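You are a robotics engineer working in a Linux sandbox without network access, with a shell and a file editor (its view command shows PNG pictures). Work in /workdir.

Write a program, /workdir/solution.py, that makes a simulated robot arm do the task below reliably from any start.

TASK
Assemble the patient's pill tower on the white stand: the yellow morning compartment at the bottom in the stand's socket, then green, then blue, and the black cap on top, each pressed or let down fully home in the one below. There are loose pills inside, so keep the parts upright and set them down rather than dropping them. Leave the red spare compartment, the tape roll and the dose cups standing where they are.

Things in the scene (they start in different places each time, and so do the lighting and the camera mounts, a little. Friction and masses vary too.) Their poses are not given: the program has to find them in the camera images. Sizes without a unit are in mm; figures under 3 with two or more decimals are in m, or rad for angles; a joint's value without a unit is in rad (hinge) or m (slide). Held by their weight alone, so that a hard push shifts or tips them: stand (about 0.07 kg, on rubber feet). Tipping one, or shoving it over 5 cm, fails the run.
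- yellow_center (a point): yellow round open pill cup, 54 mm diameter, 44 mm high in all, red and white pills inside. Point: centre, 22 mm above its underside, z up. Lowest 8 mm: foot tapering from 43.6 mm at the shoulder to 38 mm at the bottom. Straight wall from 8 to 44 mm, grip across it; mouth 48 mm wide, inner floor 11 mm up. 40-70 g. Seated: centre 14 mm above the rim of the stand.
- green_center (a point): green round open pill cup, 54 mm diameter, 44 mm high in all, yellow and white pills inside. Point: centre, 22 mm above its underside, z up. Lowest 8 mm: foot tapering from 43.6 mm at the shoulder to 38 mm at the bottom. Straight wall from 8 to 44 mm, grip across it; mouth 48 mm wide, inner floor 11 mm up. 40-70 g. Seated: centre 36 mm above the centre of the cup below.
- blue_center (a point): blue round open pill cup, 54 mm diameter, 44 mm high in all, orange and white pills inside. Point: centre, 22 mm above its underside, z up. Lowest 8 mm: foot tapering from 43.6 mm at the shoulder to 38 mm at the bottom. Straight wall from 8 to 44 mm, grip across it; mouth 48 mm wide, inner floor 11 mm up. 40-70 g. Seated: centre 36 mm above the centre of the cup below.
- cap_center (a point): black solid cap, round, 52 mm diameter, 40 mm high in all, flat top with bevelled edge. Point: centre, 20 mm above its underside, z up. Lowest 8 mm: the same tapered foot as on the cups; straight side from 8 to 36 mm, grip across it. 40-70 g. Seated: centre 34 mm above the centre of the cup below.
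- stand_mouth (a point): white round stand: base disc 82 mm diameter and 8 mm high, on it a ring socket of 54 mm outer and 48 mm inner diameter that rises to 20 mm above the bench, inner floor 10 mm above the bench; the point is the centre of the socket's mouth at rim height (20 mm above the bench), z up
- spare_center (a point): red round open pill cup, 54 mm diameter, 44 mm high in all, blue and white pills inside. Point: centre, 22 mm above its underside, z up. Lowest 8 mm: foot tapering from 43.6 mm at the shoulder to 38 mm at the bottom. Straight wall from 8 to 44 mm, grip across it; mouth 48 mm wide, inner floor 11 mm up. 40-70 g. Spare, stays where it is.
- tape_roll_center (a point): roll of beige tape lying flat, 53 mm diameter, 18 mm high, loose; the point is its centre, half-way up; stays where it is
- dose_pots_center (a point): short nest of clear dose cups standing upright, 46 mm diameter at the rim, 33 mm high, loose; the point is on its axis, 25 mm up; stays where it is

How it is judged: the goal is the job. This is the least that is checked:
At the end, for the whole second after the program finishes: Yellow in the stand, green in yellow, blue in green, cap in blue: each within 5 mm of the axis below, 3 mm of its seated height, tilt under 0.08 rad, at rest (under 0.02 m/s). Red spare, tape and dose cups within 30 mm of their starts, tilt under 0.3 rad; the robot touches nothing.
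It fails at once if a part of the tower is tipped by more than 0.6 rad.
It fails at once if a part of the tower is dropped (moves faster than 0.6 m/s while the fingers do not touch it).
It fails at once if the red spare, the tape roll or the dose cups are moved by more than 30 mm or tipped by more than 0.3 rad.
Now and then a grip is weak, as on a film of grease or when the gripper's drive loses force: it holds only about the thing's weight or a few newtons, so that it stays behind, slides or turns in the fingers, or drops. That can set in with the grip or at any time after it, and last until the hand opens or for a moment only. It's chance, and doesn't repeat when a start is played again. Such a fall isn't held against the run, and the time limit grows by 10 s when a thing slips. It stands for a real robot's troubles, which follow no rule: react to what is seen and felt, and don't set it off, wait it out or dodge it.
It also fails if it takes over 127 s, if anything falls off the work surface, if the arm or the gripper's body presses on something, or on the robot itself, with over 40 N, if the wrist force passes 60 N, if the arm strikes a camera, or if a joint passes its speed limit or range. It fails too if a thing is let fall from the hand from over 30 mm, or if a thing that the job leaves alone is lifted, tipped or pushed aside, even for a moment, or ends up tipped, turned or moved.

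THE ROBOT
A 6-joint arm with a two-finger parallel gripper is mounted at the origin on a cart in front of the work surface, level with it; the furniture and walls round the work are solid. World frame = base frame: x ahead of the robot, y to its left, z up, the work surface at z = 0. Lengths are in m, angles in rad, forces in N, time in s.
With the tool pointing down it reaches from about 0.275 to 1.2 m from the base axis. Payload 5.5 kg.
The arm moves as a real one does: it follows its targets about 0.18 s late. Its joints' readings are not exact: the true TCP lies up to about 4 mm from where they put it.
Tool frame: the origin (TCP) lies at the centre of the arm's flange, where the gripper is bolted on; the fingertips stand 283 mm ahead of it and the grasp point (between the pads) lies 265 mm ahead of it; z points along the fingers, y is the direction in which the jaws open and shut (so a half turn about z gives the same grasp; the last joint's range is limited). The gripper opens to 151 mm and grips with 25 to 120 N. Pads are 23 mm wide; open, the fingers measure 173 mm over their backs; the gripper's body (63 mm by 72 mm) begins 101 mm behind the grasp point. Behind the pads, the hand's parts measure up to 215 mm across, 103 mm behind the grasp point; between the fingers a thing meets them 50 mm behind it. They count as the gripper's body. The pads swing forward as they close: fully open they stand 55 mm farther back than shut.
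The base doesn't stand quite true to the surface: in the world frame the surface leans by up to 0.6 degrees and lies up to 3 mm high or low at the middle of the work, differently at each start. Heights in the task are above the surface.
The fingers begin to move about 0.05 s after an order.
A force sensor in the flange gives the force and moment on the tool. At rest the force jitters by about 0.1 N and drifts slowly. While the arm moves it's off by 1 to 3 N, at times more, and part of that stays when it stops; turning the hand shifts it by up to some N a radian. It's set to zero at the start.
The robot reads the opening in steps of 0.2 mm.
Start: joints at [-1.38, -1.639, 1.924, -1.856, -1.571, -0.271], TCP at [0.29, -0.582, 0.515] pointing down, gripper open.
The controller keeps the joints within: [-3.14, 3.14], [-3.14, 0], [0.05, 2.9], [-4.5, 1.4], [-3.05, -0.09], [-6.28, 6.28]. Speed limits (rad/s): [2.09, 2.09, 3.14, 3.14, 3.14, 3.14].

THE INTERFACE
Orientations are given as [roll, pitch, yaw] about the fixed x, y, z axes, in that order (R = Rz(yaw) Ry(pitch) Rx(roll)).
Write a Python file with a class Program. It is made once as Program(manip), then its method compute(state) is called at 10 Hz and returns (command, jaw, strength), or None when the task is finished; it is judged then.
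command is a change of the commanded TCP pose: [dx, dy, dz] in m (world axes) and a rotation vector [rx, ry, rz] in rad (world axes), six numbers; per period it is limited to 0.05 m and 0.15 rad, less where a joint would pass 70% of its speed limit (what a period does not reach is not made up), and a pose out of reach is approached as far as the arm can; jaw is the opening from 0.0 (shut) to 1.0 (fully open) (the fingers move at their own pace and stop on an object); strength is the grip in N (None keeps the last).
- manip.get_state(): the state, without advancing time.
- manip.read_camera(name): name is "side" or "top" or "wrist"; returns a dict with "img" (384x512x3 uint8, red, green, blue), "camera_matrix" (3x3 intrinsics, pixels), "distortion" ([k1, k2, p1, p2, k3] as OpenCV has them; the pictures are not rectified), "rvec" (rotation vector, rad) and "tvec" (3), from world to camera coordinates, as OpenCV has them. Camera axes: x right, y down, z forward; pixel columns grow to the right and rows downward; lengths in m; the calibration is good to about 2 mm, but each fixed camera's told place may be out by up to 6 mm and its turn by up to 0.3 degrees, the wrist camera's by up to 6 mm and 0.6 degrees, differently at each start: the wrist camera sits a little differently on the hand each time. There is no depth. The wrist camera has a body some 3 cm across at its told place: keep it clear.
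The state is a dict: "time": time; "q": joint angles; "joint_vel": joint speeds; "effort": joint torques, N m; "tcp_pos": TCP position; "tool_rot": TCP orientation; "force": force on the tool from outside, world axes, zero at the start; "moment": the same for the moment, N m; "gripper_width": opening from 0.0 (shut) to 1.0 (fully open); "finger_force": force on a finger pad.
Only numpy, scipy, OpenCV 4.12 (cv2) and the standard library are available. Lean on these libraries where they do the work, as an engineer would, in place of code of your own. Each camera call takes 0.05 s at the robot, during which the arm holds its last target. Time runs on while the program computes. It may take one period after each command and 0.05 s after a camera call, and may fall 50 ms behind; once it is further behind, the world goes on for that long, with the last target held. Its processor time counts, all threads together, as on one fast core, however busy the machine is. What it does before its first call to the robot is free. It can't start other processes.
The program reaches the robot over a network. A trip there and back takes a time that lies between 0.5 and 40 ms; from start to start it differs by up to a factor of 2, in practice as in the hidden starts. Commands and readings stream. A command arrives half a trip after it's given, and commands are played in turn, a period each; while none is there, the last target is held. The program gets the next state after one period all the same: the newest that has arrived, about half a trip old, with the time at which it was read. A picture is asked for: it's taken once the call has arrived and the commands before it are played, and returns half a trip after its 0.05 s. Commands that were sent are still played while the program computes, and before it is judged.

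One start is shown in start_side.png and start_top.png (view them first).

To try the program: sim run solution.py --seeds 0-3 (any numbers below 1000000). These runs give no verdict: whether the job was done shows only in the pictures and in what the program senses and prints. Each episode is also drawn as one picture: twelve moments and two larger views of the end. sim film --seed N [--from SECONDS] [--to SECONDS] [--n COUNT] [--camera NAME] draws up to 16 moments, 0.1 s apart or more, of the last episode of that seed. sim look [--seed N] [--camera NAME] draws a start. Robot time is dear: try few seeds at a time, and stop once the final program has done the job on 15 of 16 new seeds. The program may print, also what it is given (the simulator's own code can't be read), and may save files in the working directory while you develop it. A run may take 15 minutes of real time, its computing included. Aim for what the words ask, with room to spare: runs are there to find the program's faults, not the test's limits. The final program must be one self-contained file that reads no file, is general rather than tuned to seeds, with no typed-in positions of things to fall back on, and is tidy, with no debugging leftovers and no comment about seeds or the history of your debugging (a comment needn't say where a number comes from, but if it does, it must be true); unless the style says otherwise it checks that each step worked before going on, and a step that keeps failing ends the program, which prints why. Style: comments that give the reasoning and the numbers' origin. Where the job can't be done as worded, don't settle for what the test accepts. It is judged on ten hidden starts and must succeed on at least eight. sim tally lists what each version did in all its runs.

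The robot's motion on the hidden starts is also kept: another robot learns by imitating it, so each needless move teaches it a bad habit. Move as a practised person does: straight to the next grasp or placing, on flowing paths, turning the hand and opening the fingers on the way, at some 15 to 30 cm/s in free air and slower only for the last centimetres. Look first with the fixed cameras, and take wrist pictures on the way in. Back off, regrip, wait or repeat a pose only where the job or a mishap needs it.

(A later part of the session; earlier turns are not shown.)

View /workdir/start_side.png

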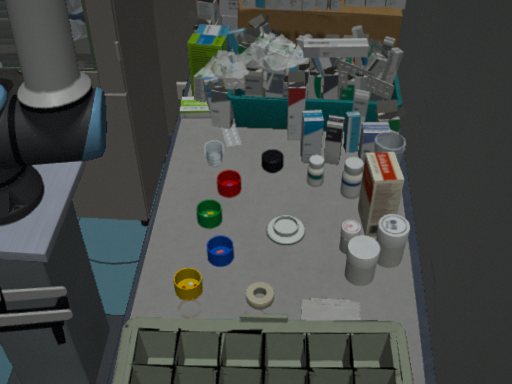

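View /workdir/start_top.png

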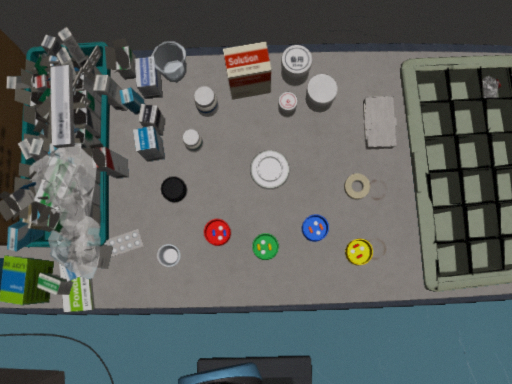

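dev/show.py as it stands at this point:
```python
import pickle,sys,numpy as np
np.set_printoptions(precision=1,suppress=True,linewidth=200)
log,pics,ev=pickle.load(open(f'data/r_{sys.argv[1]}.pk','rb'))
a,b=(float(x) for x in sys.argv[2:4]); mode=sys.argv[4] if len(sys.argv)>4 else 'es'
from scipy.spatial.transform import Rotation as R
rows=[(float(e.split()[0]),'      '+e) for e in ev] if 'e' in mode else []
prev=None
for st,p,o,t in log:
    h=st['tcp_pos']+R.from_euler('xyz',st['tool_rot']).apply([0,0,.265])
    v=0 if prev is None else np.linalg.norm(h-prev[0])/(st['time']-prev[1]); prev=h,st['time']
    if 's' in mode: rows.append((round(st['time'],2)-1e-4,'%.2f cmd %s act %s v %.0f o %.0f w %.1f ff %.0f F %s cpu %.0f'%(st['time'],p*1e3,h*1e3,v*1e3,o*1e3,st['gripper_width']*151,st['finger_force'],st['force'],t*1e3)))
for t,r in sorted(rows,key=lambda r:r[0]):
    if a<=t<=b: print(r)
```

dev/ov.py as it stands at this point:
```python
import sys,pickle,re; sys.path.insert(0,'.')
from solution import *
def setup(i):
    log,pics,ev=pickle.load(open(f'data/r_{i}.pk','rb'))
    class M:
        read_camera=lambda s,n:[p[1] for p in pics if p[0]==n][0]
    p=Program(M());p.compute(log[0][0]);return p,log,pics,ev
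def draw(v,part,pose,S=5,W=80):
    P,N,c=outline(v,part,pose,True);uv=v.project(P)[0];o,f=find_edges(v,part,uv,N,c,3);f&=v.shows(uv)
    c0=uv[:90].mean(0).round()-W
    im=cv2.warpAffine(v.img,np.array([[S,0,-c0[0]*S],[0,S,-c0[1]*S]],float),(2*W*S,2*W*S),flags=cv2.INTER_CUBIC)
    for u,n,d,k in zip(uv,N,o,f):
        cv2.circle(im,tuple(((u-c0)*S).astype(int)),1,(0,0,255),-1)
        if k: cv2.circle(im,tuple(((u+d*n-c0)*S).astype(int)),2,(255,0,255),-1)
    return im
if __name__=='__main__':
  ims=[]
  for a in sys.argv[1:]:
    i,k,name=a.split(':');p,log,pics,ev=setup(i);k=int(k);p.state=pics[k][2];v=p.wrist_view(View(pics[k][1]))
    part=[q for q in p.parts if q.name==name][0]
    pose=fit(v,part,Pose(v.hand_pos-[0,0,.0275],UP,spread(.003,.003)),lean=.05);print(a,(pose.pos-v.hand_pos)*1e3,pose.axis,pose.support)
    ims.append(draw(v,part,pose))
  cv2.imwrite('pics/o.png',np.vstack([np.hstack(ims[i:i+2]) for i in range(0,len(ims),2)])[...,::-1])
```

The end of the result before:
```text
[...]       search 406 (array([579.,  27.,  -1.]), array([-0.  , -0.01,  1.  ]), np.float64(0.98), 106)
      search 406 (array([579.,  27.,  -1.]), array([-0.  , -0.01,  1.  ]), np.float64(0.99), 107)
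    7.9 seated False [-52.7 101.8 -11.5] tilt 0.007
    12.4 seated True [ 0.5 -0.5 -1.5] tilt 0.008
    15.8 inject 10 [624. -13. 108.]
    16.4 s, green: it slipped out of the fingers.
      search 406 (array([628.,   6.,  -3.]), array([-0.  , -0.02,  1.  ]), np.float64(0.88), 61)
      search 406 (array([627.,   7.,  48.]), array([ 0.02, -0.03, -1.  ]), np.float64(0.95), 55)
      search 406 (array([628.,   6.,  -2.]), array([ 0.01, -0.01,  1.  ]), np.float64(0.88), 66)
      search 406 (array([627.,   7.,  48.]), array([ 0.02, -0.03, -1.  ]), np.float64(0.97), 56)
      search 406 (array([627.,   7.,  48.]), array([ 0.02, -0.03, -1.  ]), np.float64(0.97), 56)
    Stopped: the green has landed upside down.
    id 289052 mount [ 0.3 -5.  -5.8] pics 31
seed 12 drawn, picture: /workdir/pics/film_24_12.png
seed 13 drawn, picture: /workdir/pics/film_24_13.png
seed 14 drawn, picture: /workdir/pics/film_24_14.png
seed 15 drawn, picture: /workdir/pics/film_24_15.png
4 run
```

```bash
cd /workdir; sim film --seed 12 --from 4.2 --to 5 --n 8 --camera wrist; sim film --seed 13 --from 9.3 --to 11.5 --n 12 --camera wrist; python3 dev/show.py 199300 9.2 11.2;  python3 dev/show.py 211789 17.4 25 e
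```

View /workdir/pics/film_24_14.png

```text
picture: /workdir/pics/part_0_12.png
picture: /workdir/pics/part_1_13.png
9.26 cmd [634.1 -33.1 110.6] act [578.4  10.1 109.9] v 212 o 0 w 53.9 ff 26 F [ 0.7 -2.3 -0.5] cpu 0
9.36 cmd [650.3 -45.7 108.2] act [598.6  -5.4 110.7] v 255 o 0 w 53.9 ff 26 F [ 0.6 -3.1 -0.7] cpu 12
      9.36 held green True [-0.1 -0.1 27.7] [-0.6  0.3] 1.00 hand [598.6  -5.4 110.7] pic 15
      9.36 meas yellow True [661.2 -54.2  10.8] [-0.6  0.9] 0.90 hand [598.6  -5.4 110.7] pic 15
9.51 cmd [658.8 -52.2 101.4] act [626.1 -26.7 110.7] v 232 o 0 w 53.9 ff 26 F [ 1.9 -3.5 -0.4] cpu 0
9.61 cmd [661.1 -54.   92.6] act [640.1 -37.6 109.2] v 178 o 0 w 57.8 ff 0 F [ 2.1 -3.2  1.8] cpu 0
9.71 cmd [659.4 -53.4  93.8] act [651.4 -46.3 105. ] v 149 o 0 w 58.0 ff 0 F [ 3.2 -3.9  1.4] cpu 37
      9.71 held green True [-8.9  0.  48.3] [29.8  3.2] 0.92 hand [651.4 -46.3 105. ] pic 16
      9.71 meas yellow True [660.8 -54.1  10.8] [-0.7  0.9] 0.97 hand [651.4 -46.3 105. ] pic 16
9.86 cmd [657.6 -52.8  99.5] act [659.2 -52.6  95.9] v 90 o 0 w 58.0 ff 0 F [ 4.8 -3.4  0.3] cpu 1
9.96 cmd [655.9 -52.2 105.2] act [660.9 -53.8  94.1] v 28 o 0 w 53.7 ff 51 F [ 2.7 -3.7  1.2] cpu 0
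10.06 cmd [655.7 -51.6 101.3] act [659.5 -53.4  95.9] v 23 o 0 w 53.4 ff 51 F [-1.3 -1.7 -1.2] cpu 9
      10.06 held green True [-8.   0.3 46. ] [27.6  4. ] 0.85 hand [659.5 -53.4  95.9] pic 17
10.22 cmd [655.7 -51.4  98.3] act [656.3 -52.3 102.2] v 45 o 0 w 53.4 ff 51 F [ 0.2 -2.6 -1.1] cpu 1
10.32 cmd [655.7 -51.4  96.2] act [655.9 -51.9 102.3] v 5 o 0 w 53.4 ff 51 F [-0.3 -2.2 -1.1] cpu 0
10.42 cmd [655.6 -51.2  94.6] act [655.7 -51.6 100.1] v 22 o 0 w 53.4 ff 51 F [-0.1 -3.  -0.8] cpu 9
      10.42 held green True [-8.  -0.5 45.8] [28.   5.9] 0.84 hand [655.7 -51.6 100.1] pic 18
10.57 cmd [655.6 -51.2  94.5] act [655.6 -51.4  97. ] v 20 o 0 w 53.4 ff 51 F [ 0.1 -2.9 -0.4] cpu 0
10.67 cmd [655.6 -51.2  93.9] act [655.7 -51.4  95.8] v 13 o 0 w 53.4 ff 51 F [ 1.1 -3.3  1.9] cpu 0
10.77 cmd [655.6 -51.2  95.3] act [656.  -51.4  95.3] v 6 o 76 w 53.7 ff 52 F [ 1.5 -2.9  3.5] cpu 0
10.87 cmd [655.6 -51.2  95.3] act [655.8 -51.3  94.7] v 6 o 76 w 59.8 ff 0 F [ 0.1 -2.5 -0.4] cpu 0
10.97 cmd [655.6 -51.2  95.3] act [655.6 -51.2  94.7] v 3 o 76 w 75.2 ff 0 F [ 1.  -2.  -0.3] cpu 101
      10.97 meas green False [661.  -53.8  49.1] [ 0.  -0.6] 0.00 hand [655.5 -51.2  94.7] pic 19
11.17 cmd [655.6 -51.2  95.3] act [655.6 -51.2  95.3] v 3 o 76 w 75.9 ff 0 F [ 0.6 -2.4 -0.6] cpu 0
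      17.75 meas green True [595.2  35.9  24. ] [-41.9  90.7] 0.91 hand [590.9  52.4 125.8] pic 30
      18.10 meas green True [595.4  35.7  24.2] [-42.   90.7] 0.89 hand [588.4  55.4 116. ] pic 31
      18.45 meas green True [595.8  35.5  24.5] [-42.1  90.7] 0.90 hand [586.   58.1 105.7] pic 32
      18.80 meas green True [596.3  35.1  25.2] [-42.1  90.7] 0.67 hand [584.9  59.2  95.7] pic 33
      19.15 meas green True [596.6  34.7  25.6] [-42.4  90.5] 0.70 hand [584.6  59.5  86.1] pic 34
      19.50 meas green True [596.5  34.8  26.2] [-42.4  90.4] 0.83 hand [585.   59.6  76.1] pic 35
      20.66 held green True [20.9  0.3 17.1] [-72.9  -0.4] 0.90 hand [584.7  59.5  34.7] pic 36
      21.01 held green True [20.9  0.3 17. ] [-72.9  -0.3] 0.87 hand [586.1  60.2  62. ] pic 37
      21.36 held green True [20.9  0.4 17. ] [-72.8  -0.8] 0.86 hand [591.1  55.7  84.6] pic 38
      21.36 meas yellow True [676.6 -32.8  13.7] [-2.   0.6] 0.93 hand [591.1  55.7  84.6] pic 38
      21.71 held green True [21.   0.3 16.8] [-72.9  -0.2] 0.85 hand [603.1  43.6 102.4] pic 39
      21.71 meas yellow True [676.2 -32.6  13.6] [-1.9  0.5] 0.95 hand [603.1  43.6 102.4] pic 39
      22.06 held green True [19.3 -0.3 20.6] [-69.8   0.9] 0.77 hand [619.   27.7 109.2] pic 40
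      22.06 meas yellow True [675.8 -32.6  13.2] [-1.7  0.7] 0.95 hand [619.   27.7 109.2] pic 40
      22.41 held green True [19.4 -0.2 20.3] [-69.7   0.3] 0.90 hand [635.    9.1 110.9] pic 41
      22.41 meas yellow True [675.6 -32.2  12.1] [-1.7  0.9] 0.96 hand [635.    9.1 110.9] pic 41
      22.76 held green True [19.6 -0.2 19.8] [-70.    0.5] 0.96 hand [652.3  -9.  111. ] pic 42
      22.76 meas yellow True [675.5 -31.4  11.3] [-1.8  0.8] 0.96 hand [652.3  -9.  111. ] pic 42
      23.12 held green True [19.9 -0.2 19.2] [-70.    0.3] 0.92 hand [668.5 -24.8 105.6] pic 43
      23.12 meas yellow True [675.3 -30.6  11. ] [-1.9  0.6] 0.94 hand [668.5 -24.8 105.6] pic 43
      23.47 held green True [20.1 -0.1 18.8] [-70.1   0.4] 0.97 hand [674.5 -29.9  87.1] pic 44
      23.47 meas yellow True [675.2 -30.3  11. ] [-1.9  0.4] 0.82 hand [674.5 -29.9  87.1] pic 44
      24.42 meas green True [675.2 -30.1  46.9] [-2.  -0.3] 0.79 hand [674.8 -29.   74.4] pic 45
```

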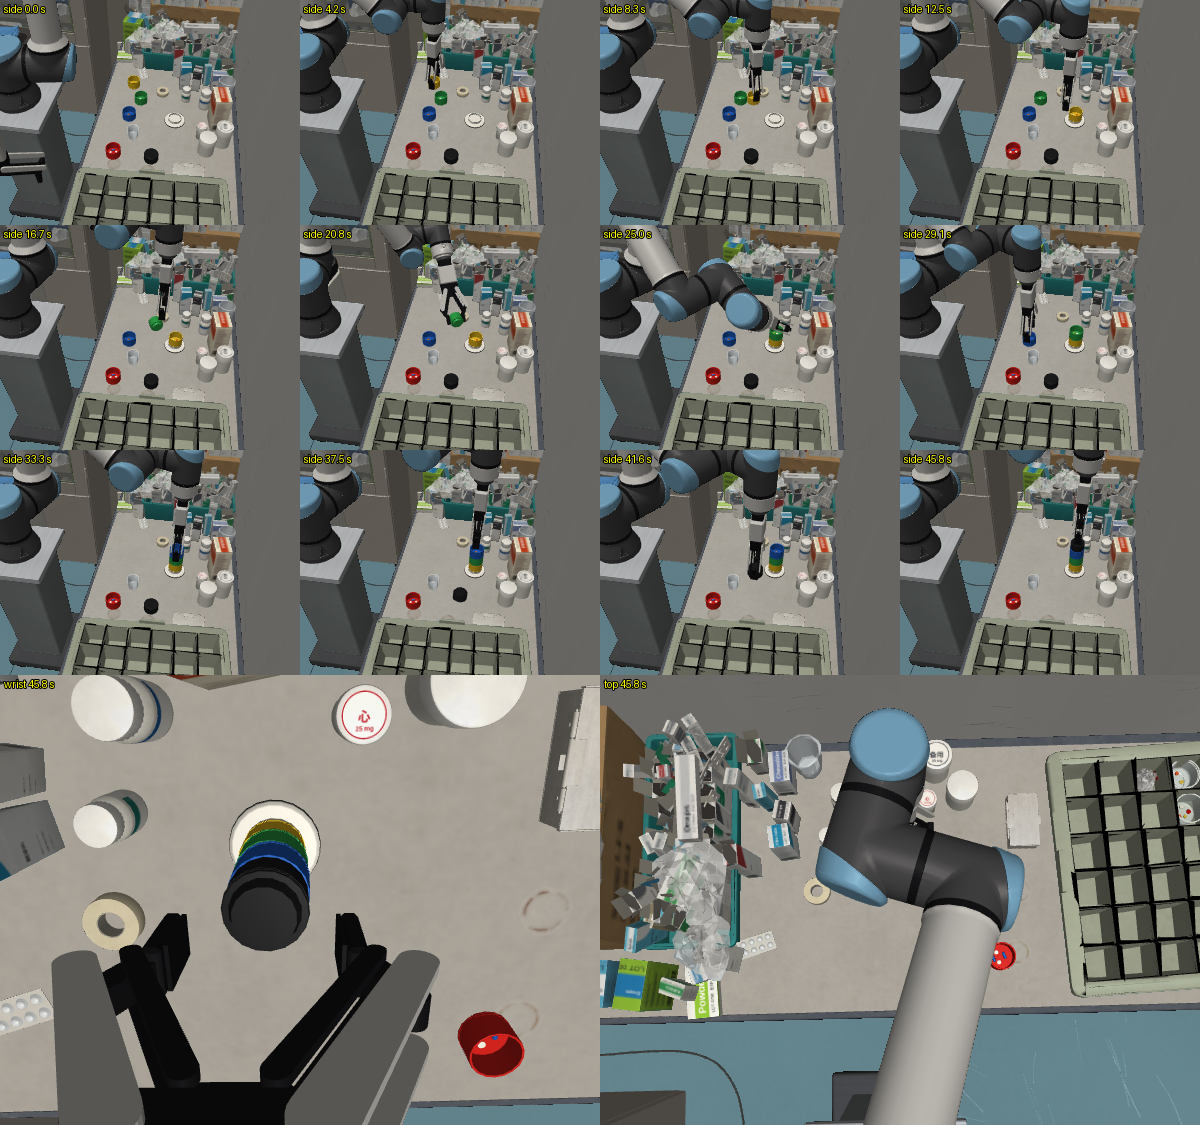

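View /workdir/pics/part_0_12.png

View /workdir/pics/part_1_13.png

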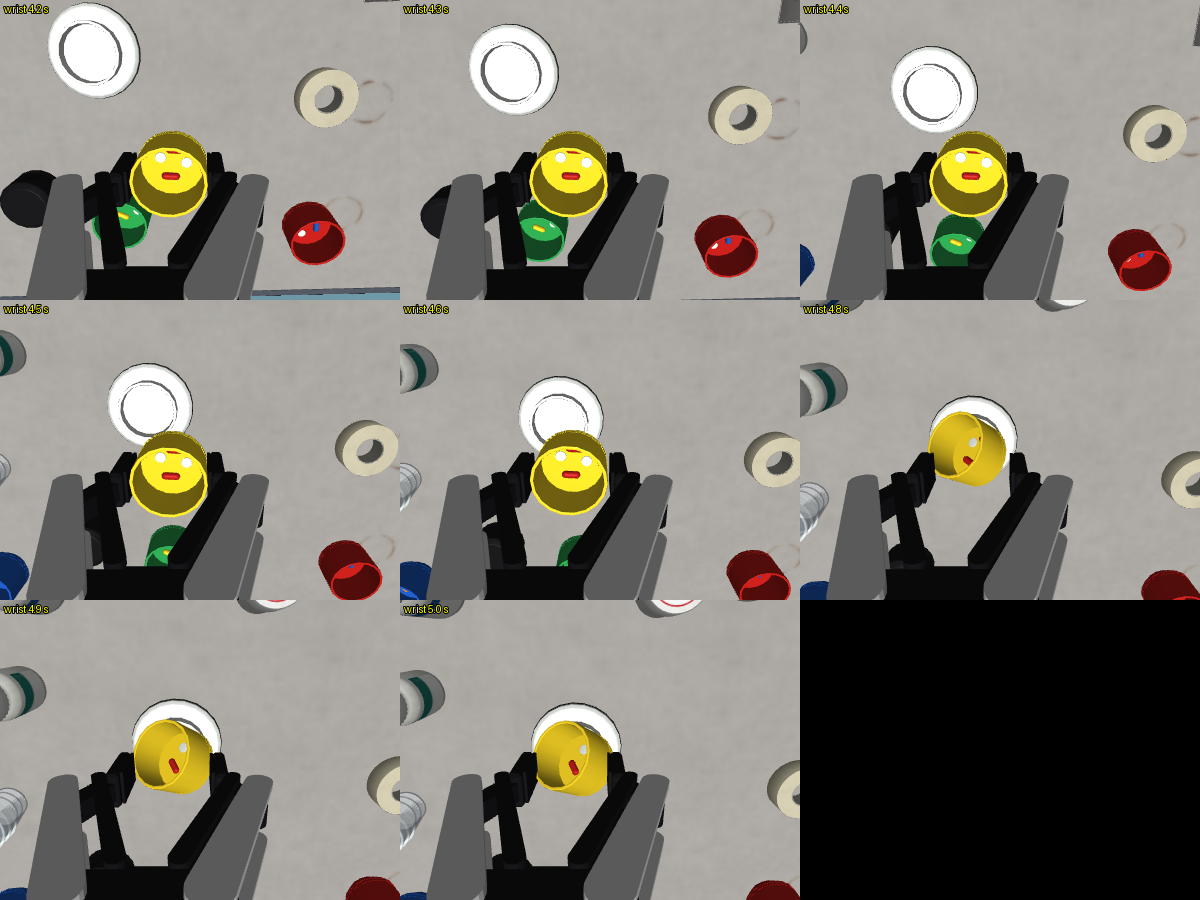

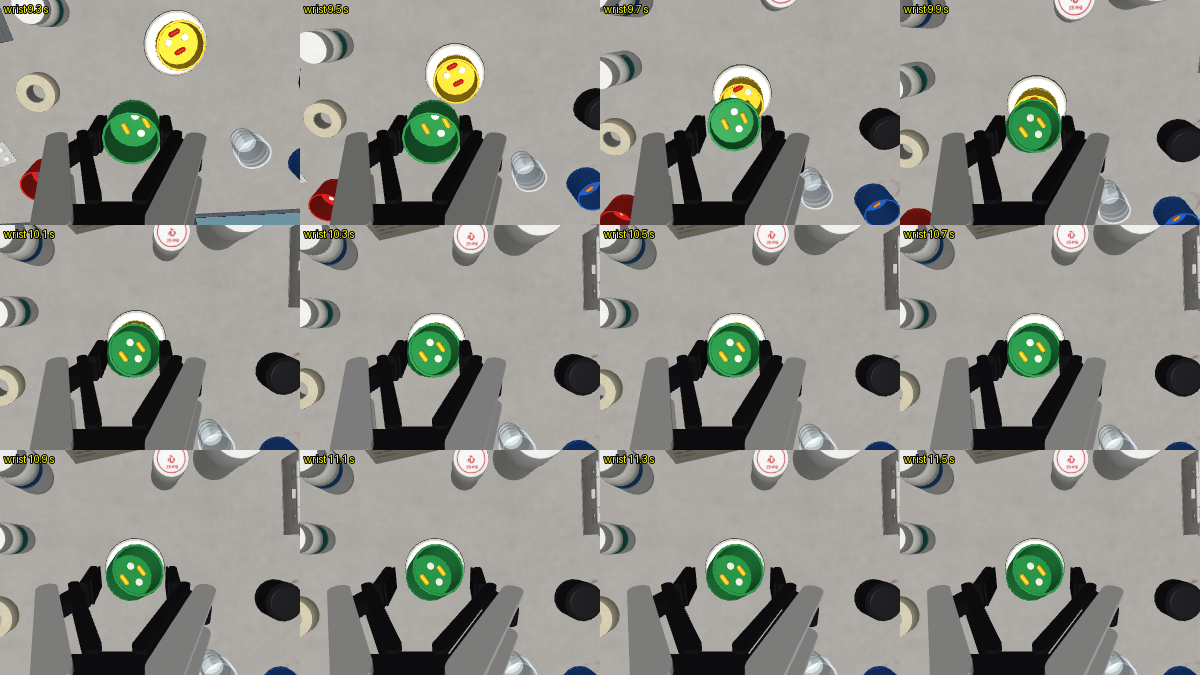

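```bash
cd /workdir; cat > dev/d1.py <<'E'
import sys; sys.path.insert(0,'dev'); from ov import *
p,log,pics,ev=setup('199300');ims=[]
for k in (19,20):
    p.state=pics[k][2];v=p.wrist_view(View(pics[k][1]));part=p.parts[2]
    pose=fit(v,part,Pose(np.array([661,-53.8,49.1])/1e3,UP,spread(.002,.002)),lean=.05);print(pose)
    ims.append(draw(v,part,pose))
cv2.imwrite('pics/o.png',np.hstack(ims)[...,::-1])
E
python3 dev/d1.py; python3 dev/show.py 296900 20 23 s | grep -v 'ff 26' | head
```

View /workdir/pics/o.png

```text
Pose(pos=array([ 0.66636873, -0.05669354,  0.05540206]), axis=array([-0.1140808 ,  0.07935354,  0.99029722]), cov=array([[ 3.75280361e-08, -2.22488417e-09, -9.87595024e-08],
       [-2.22488417e-09,  7.11073447e-08,  2.08407915e-08],
       [-9.87595024e-08,  2.08407915e-08,  1.03925975e-06]]), support=np.float64(0.5777777777777777), edges=52)
Pose(pos=array([ 0.66646148, -0.05662377,  0.05463907]), axis=array([-0.12177079,  0.08125427,  0.98922678]), cov=array([[ 3.85923197e-08, -1.59950552e-09, -1.12349441e-07],
       [-1.59950552e-09,  7.17764595e-08,  2.34349341e-08],
       [-1.12349441e-07,  2.34349341e-08,  1.18577895e-06]]), support=np.float64(0.5444444444444444), edges=49)
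22.61 cmd [668.6 -90.4 145.5] act [668.6 -90.4 147.1] v 6 o 0 w 50.7 ff 20 F [-1.   3.   1.6] cpu 0
22.71 cmd [668.6 -90.4 144.9] act [668.7 -90.4 146.6] v 5 o 0 w 51.4 ff 4 F [-1.   2.5  0. ] cpu 0
22.81 cmd [668.6 -90.4 145.9] act [668.7 -90.4 145.9] v 6 o 76 w 50.4 ff 31 F [-2.6  1.1  7.8] cpu 0
22.91 cmd [668.6 -90.4 145.9] act [668.8 -90.5 145.6] v 3 o 76 w 56.9 ff 0 F [-1.4  2.8 -0.6] cpu 0
```

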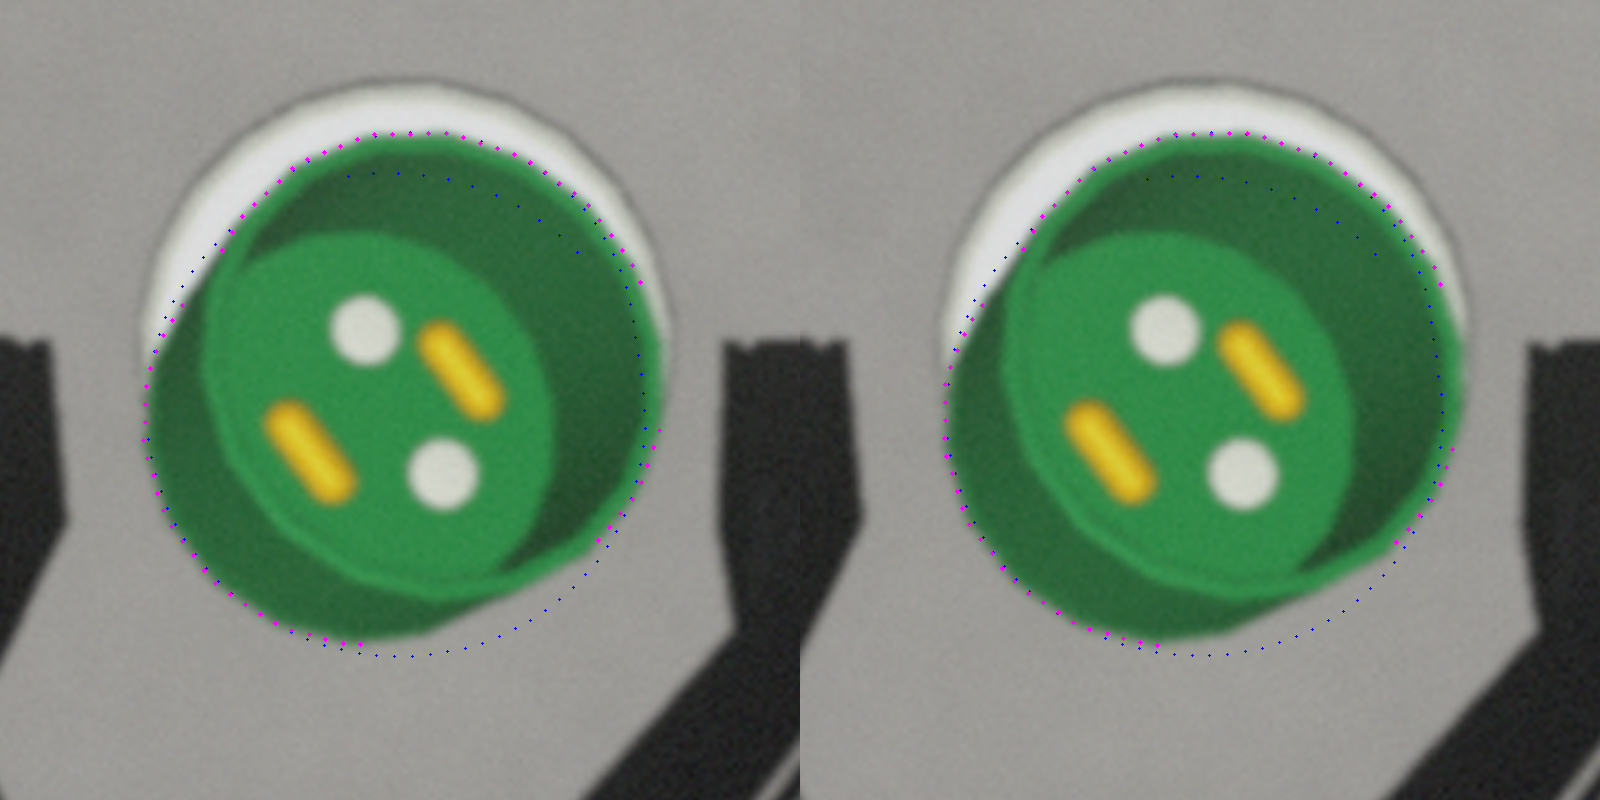

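```bash
cd /workdir; python3 - <<'E'
import pickle,numpy as np
log,pics,ev=pickle.load(open('data/r_199300.pk','rb'))
for st,p,o,t in log:
    if 9.5<st['time']<11.2: print(round(st['time'],2),np.round(st['tool_rot'],2),np.round(st['tcp_pos']*1e3))
E
sim film --seed 13 --from 9.6 --to 11.3 --n 8 --camera side
```

```text
9.51 [ 3.14 -0.   -0.07] [626. -27. 376.]
9.61 [ 3.14 -0.   -0.07] [640. -38. 374.]
9.71 [ 3.14 -0.   -0.07] [651. -46. 370.]
9.86 [ 3.14 -0.01 -0.07] [657. -52. 361.]
9.96 [ 3.13 -0.08 -0.07] [641. -50. 358.]
10.06 [ 3.12 -0.17 -0.07] [615. -46. 357.]
10.22 [ 3.11 -0.26 -0.07] [589. -40. 358.]
10.32 [ 3.11 -0.28 -0.06] [584. -38. 357.]
10.42 [ 3.1  -0.28 -0.06] [583. -37. 355.]
10.57 [ 3.1  -0.28 -0.06] [583. -36. 352.]
10.67 [ 3.09 -0.28 -0.06] [583. -34. 350.]
10.77 [ 3.09 -0.28 -0.06] [583. -32. 349.]
10.87 [ 3.08 -0.28 -0.06] [583. -31. 349.]
10.97 [ 3.08 -0.28 -0.06] [583. -31. 349.]
11.17 [ 3.08 -0.28 -0.06] [583. -31. 349.]
picture: /workdir/pics/part_2_13.png
```

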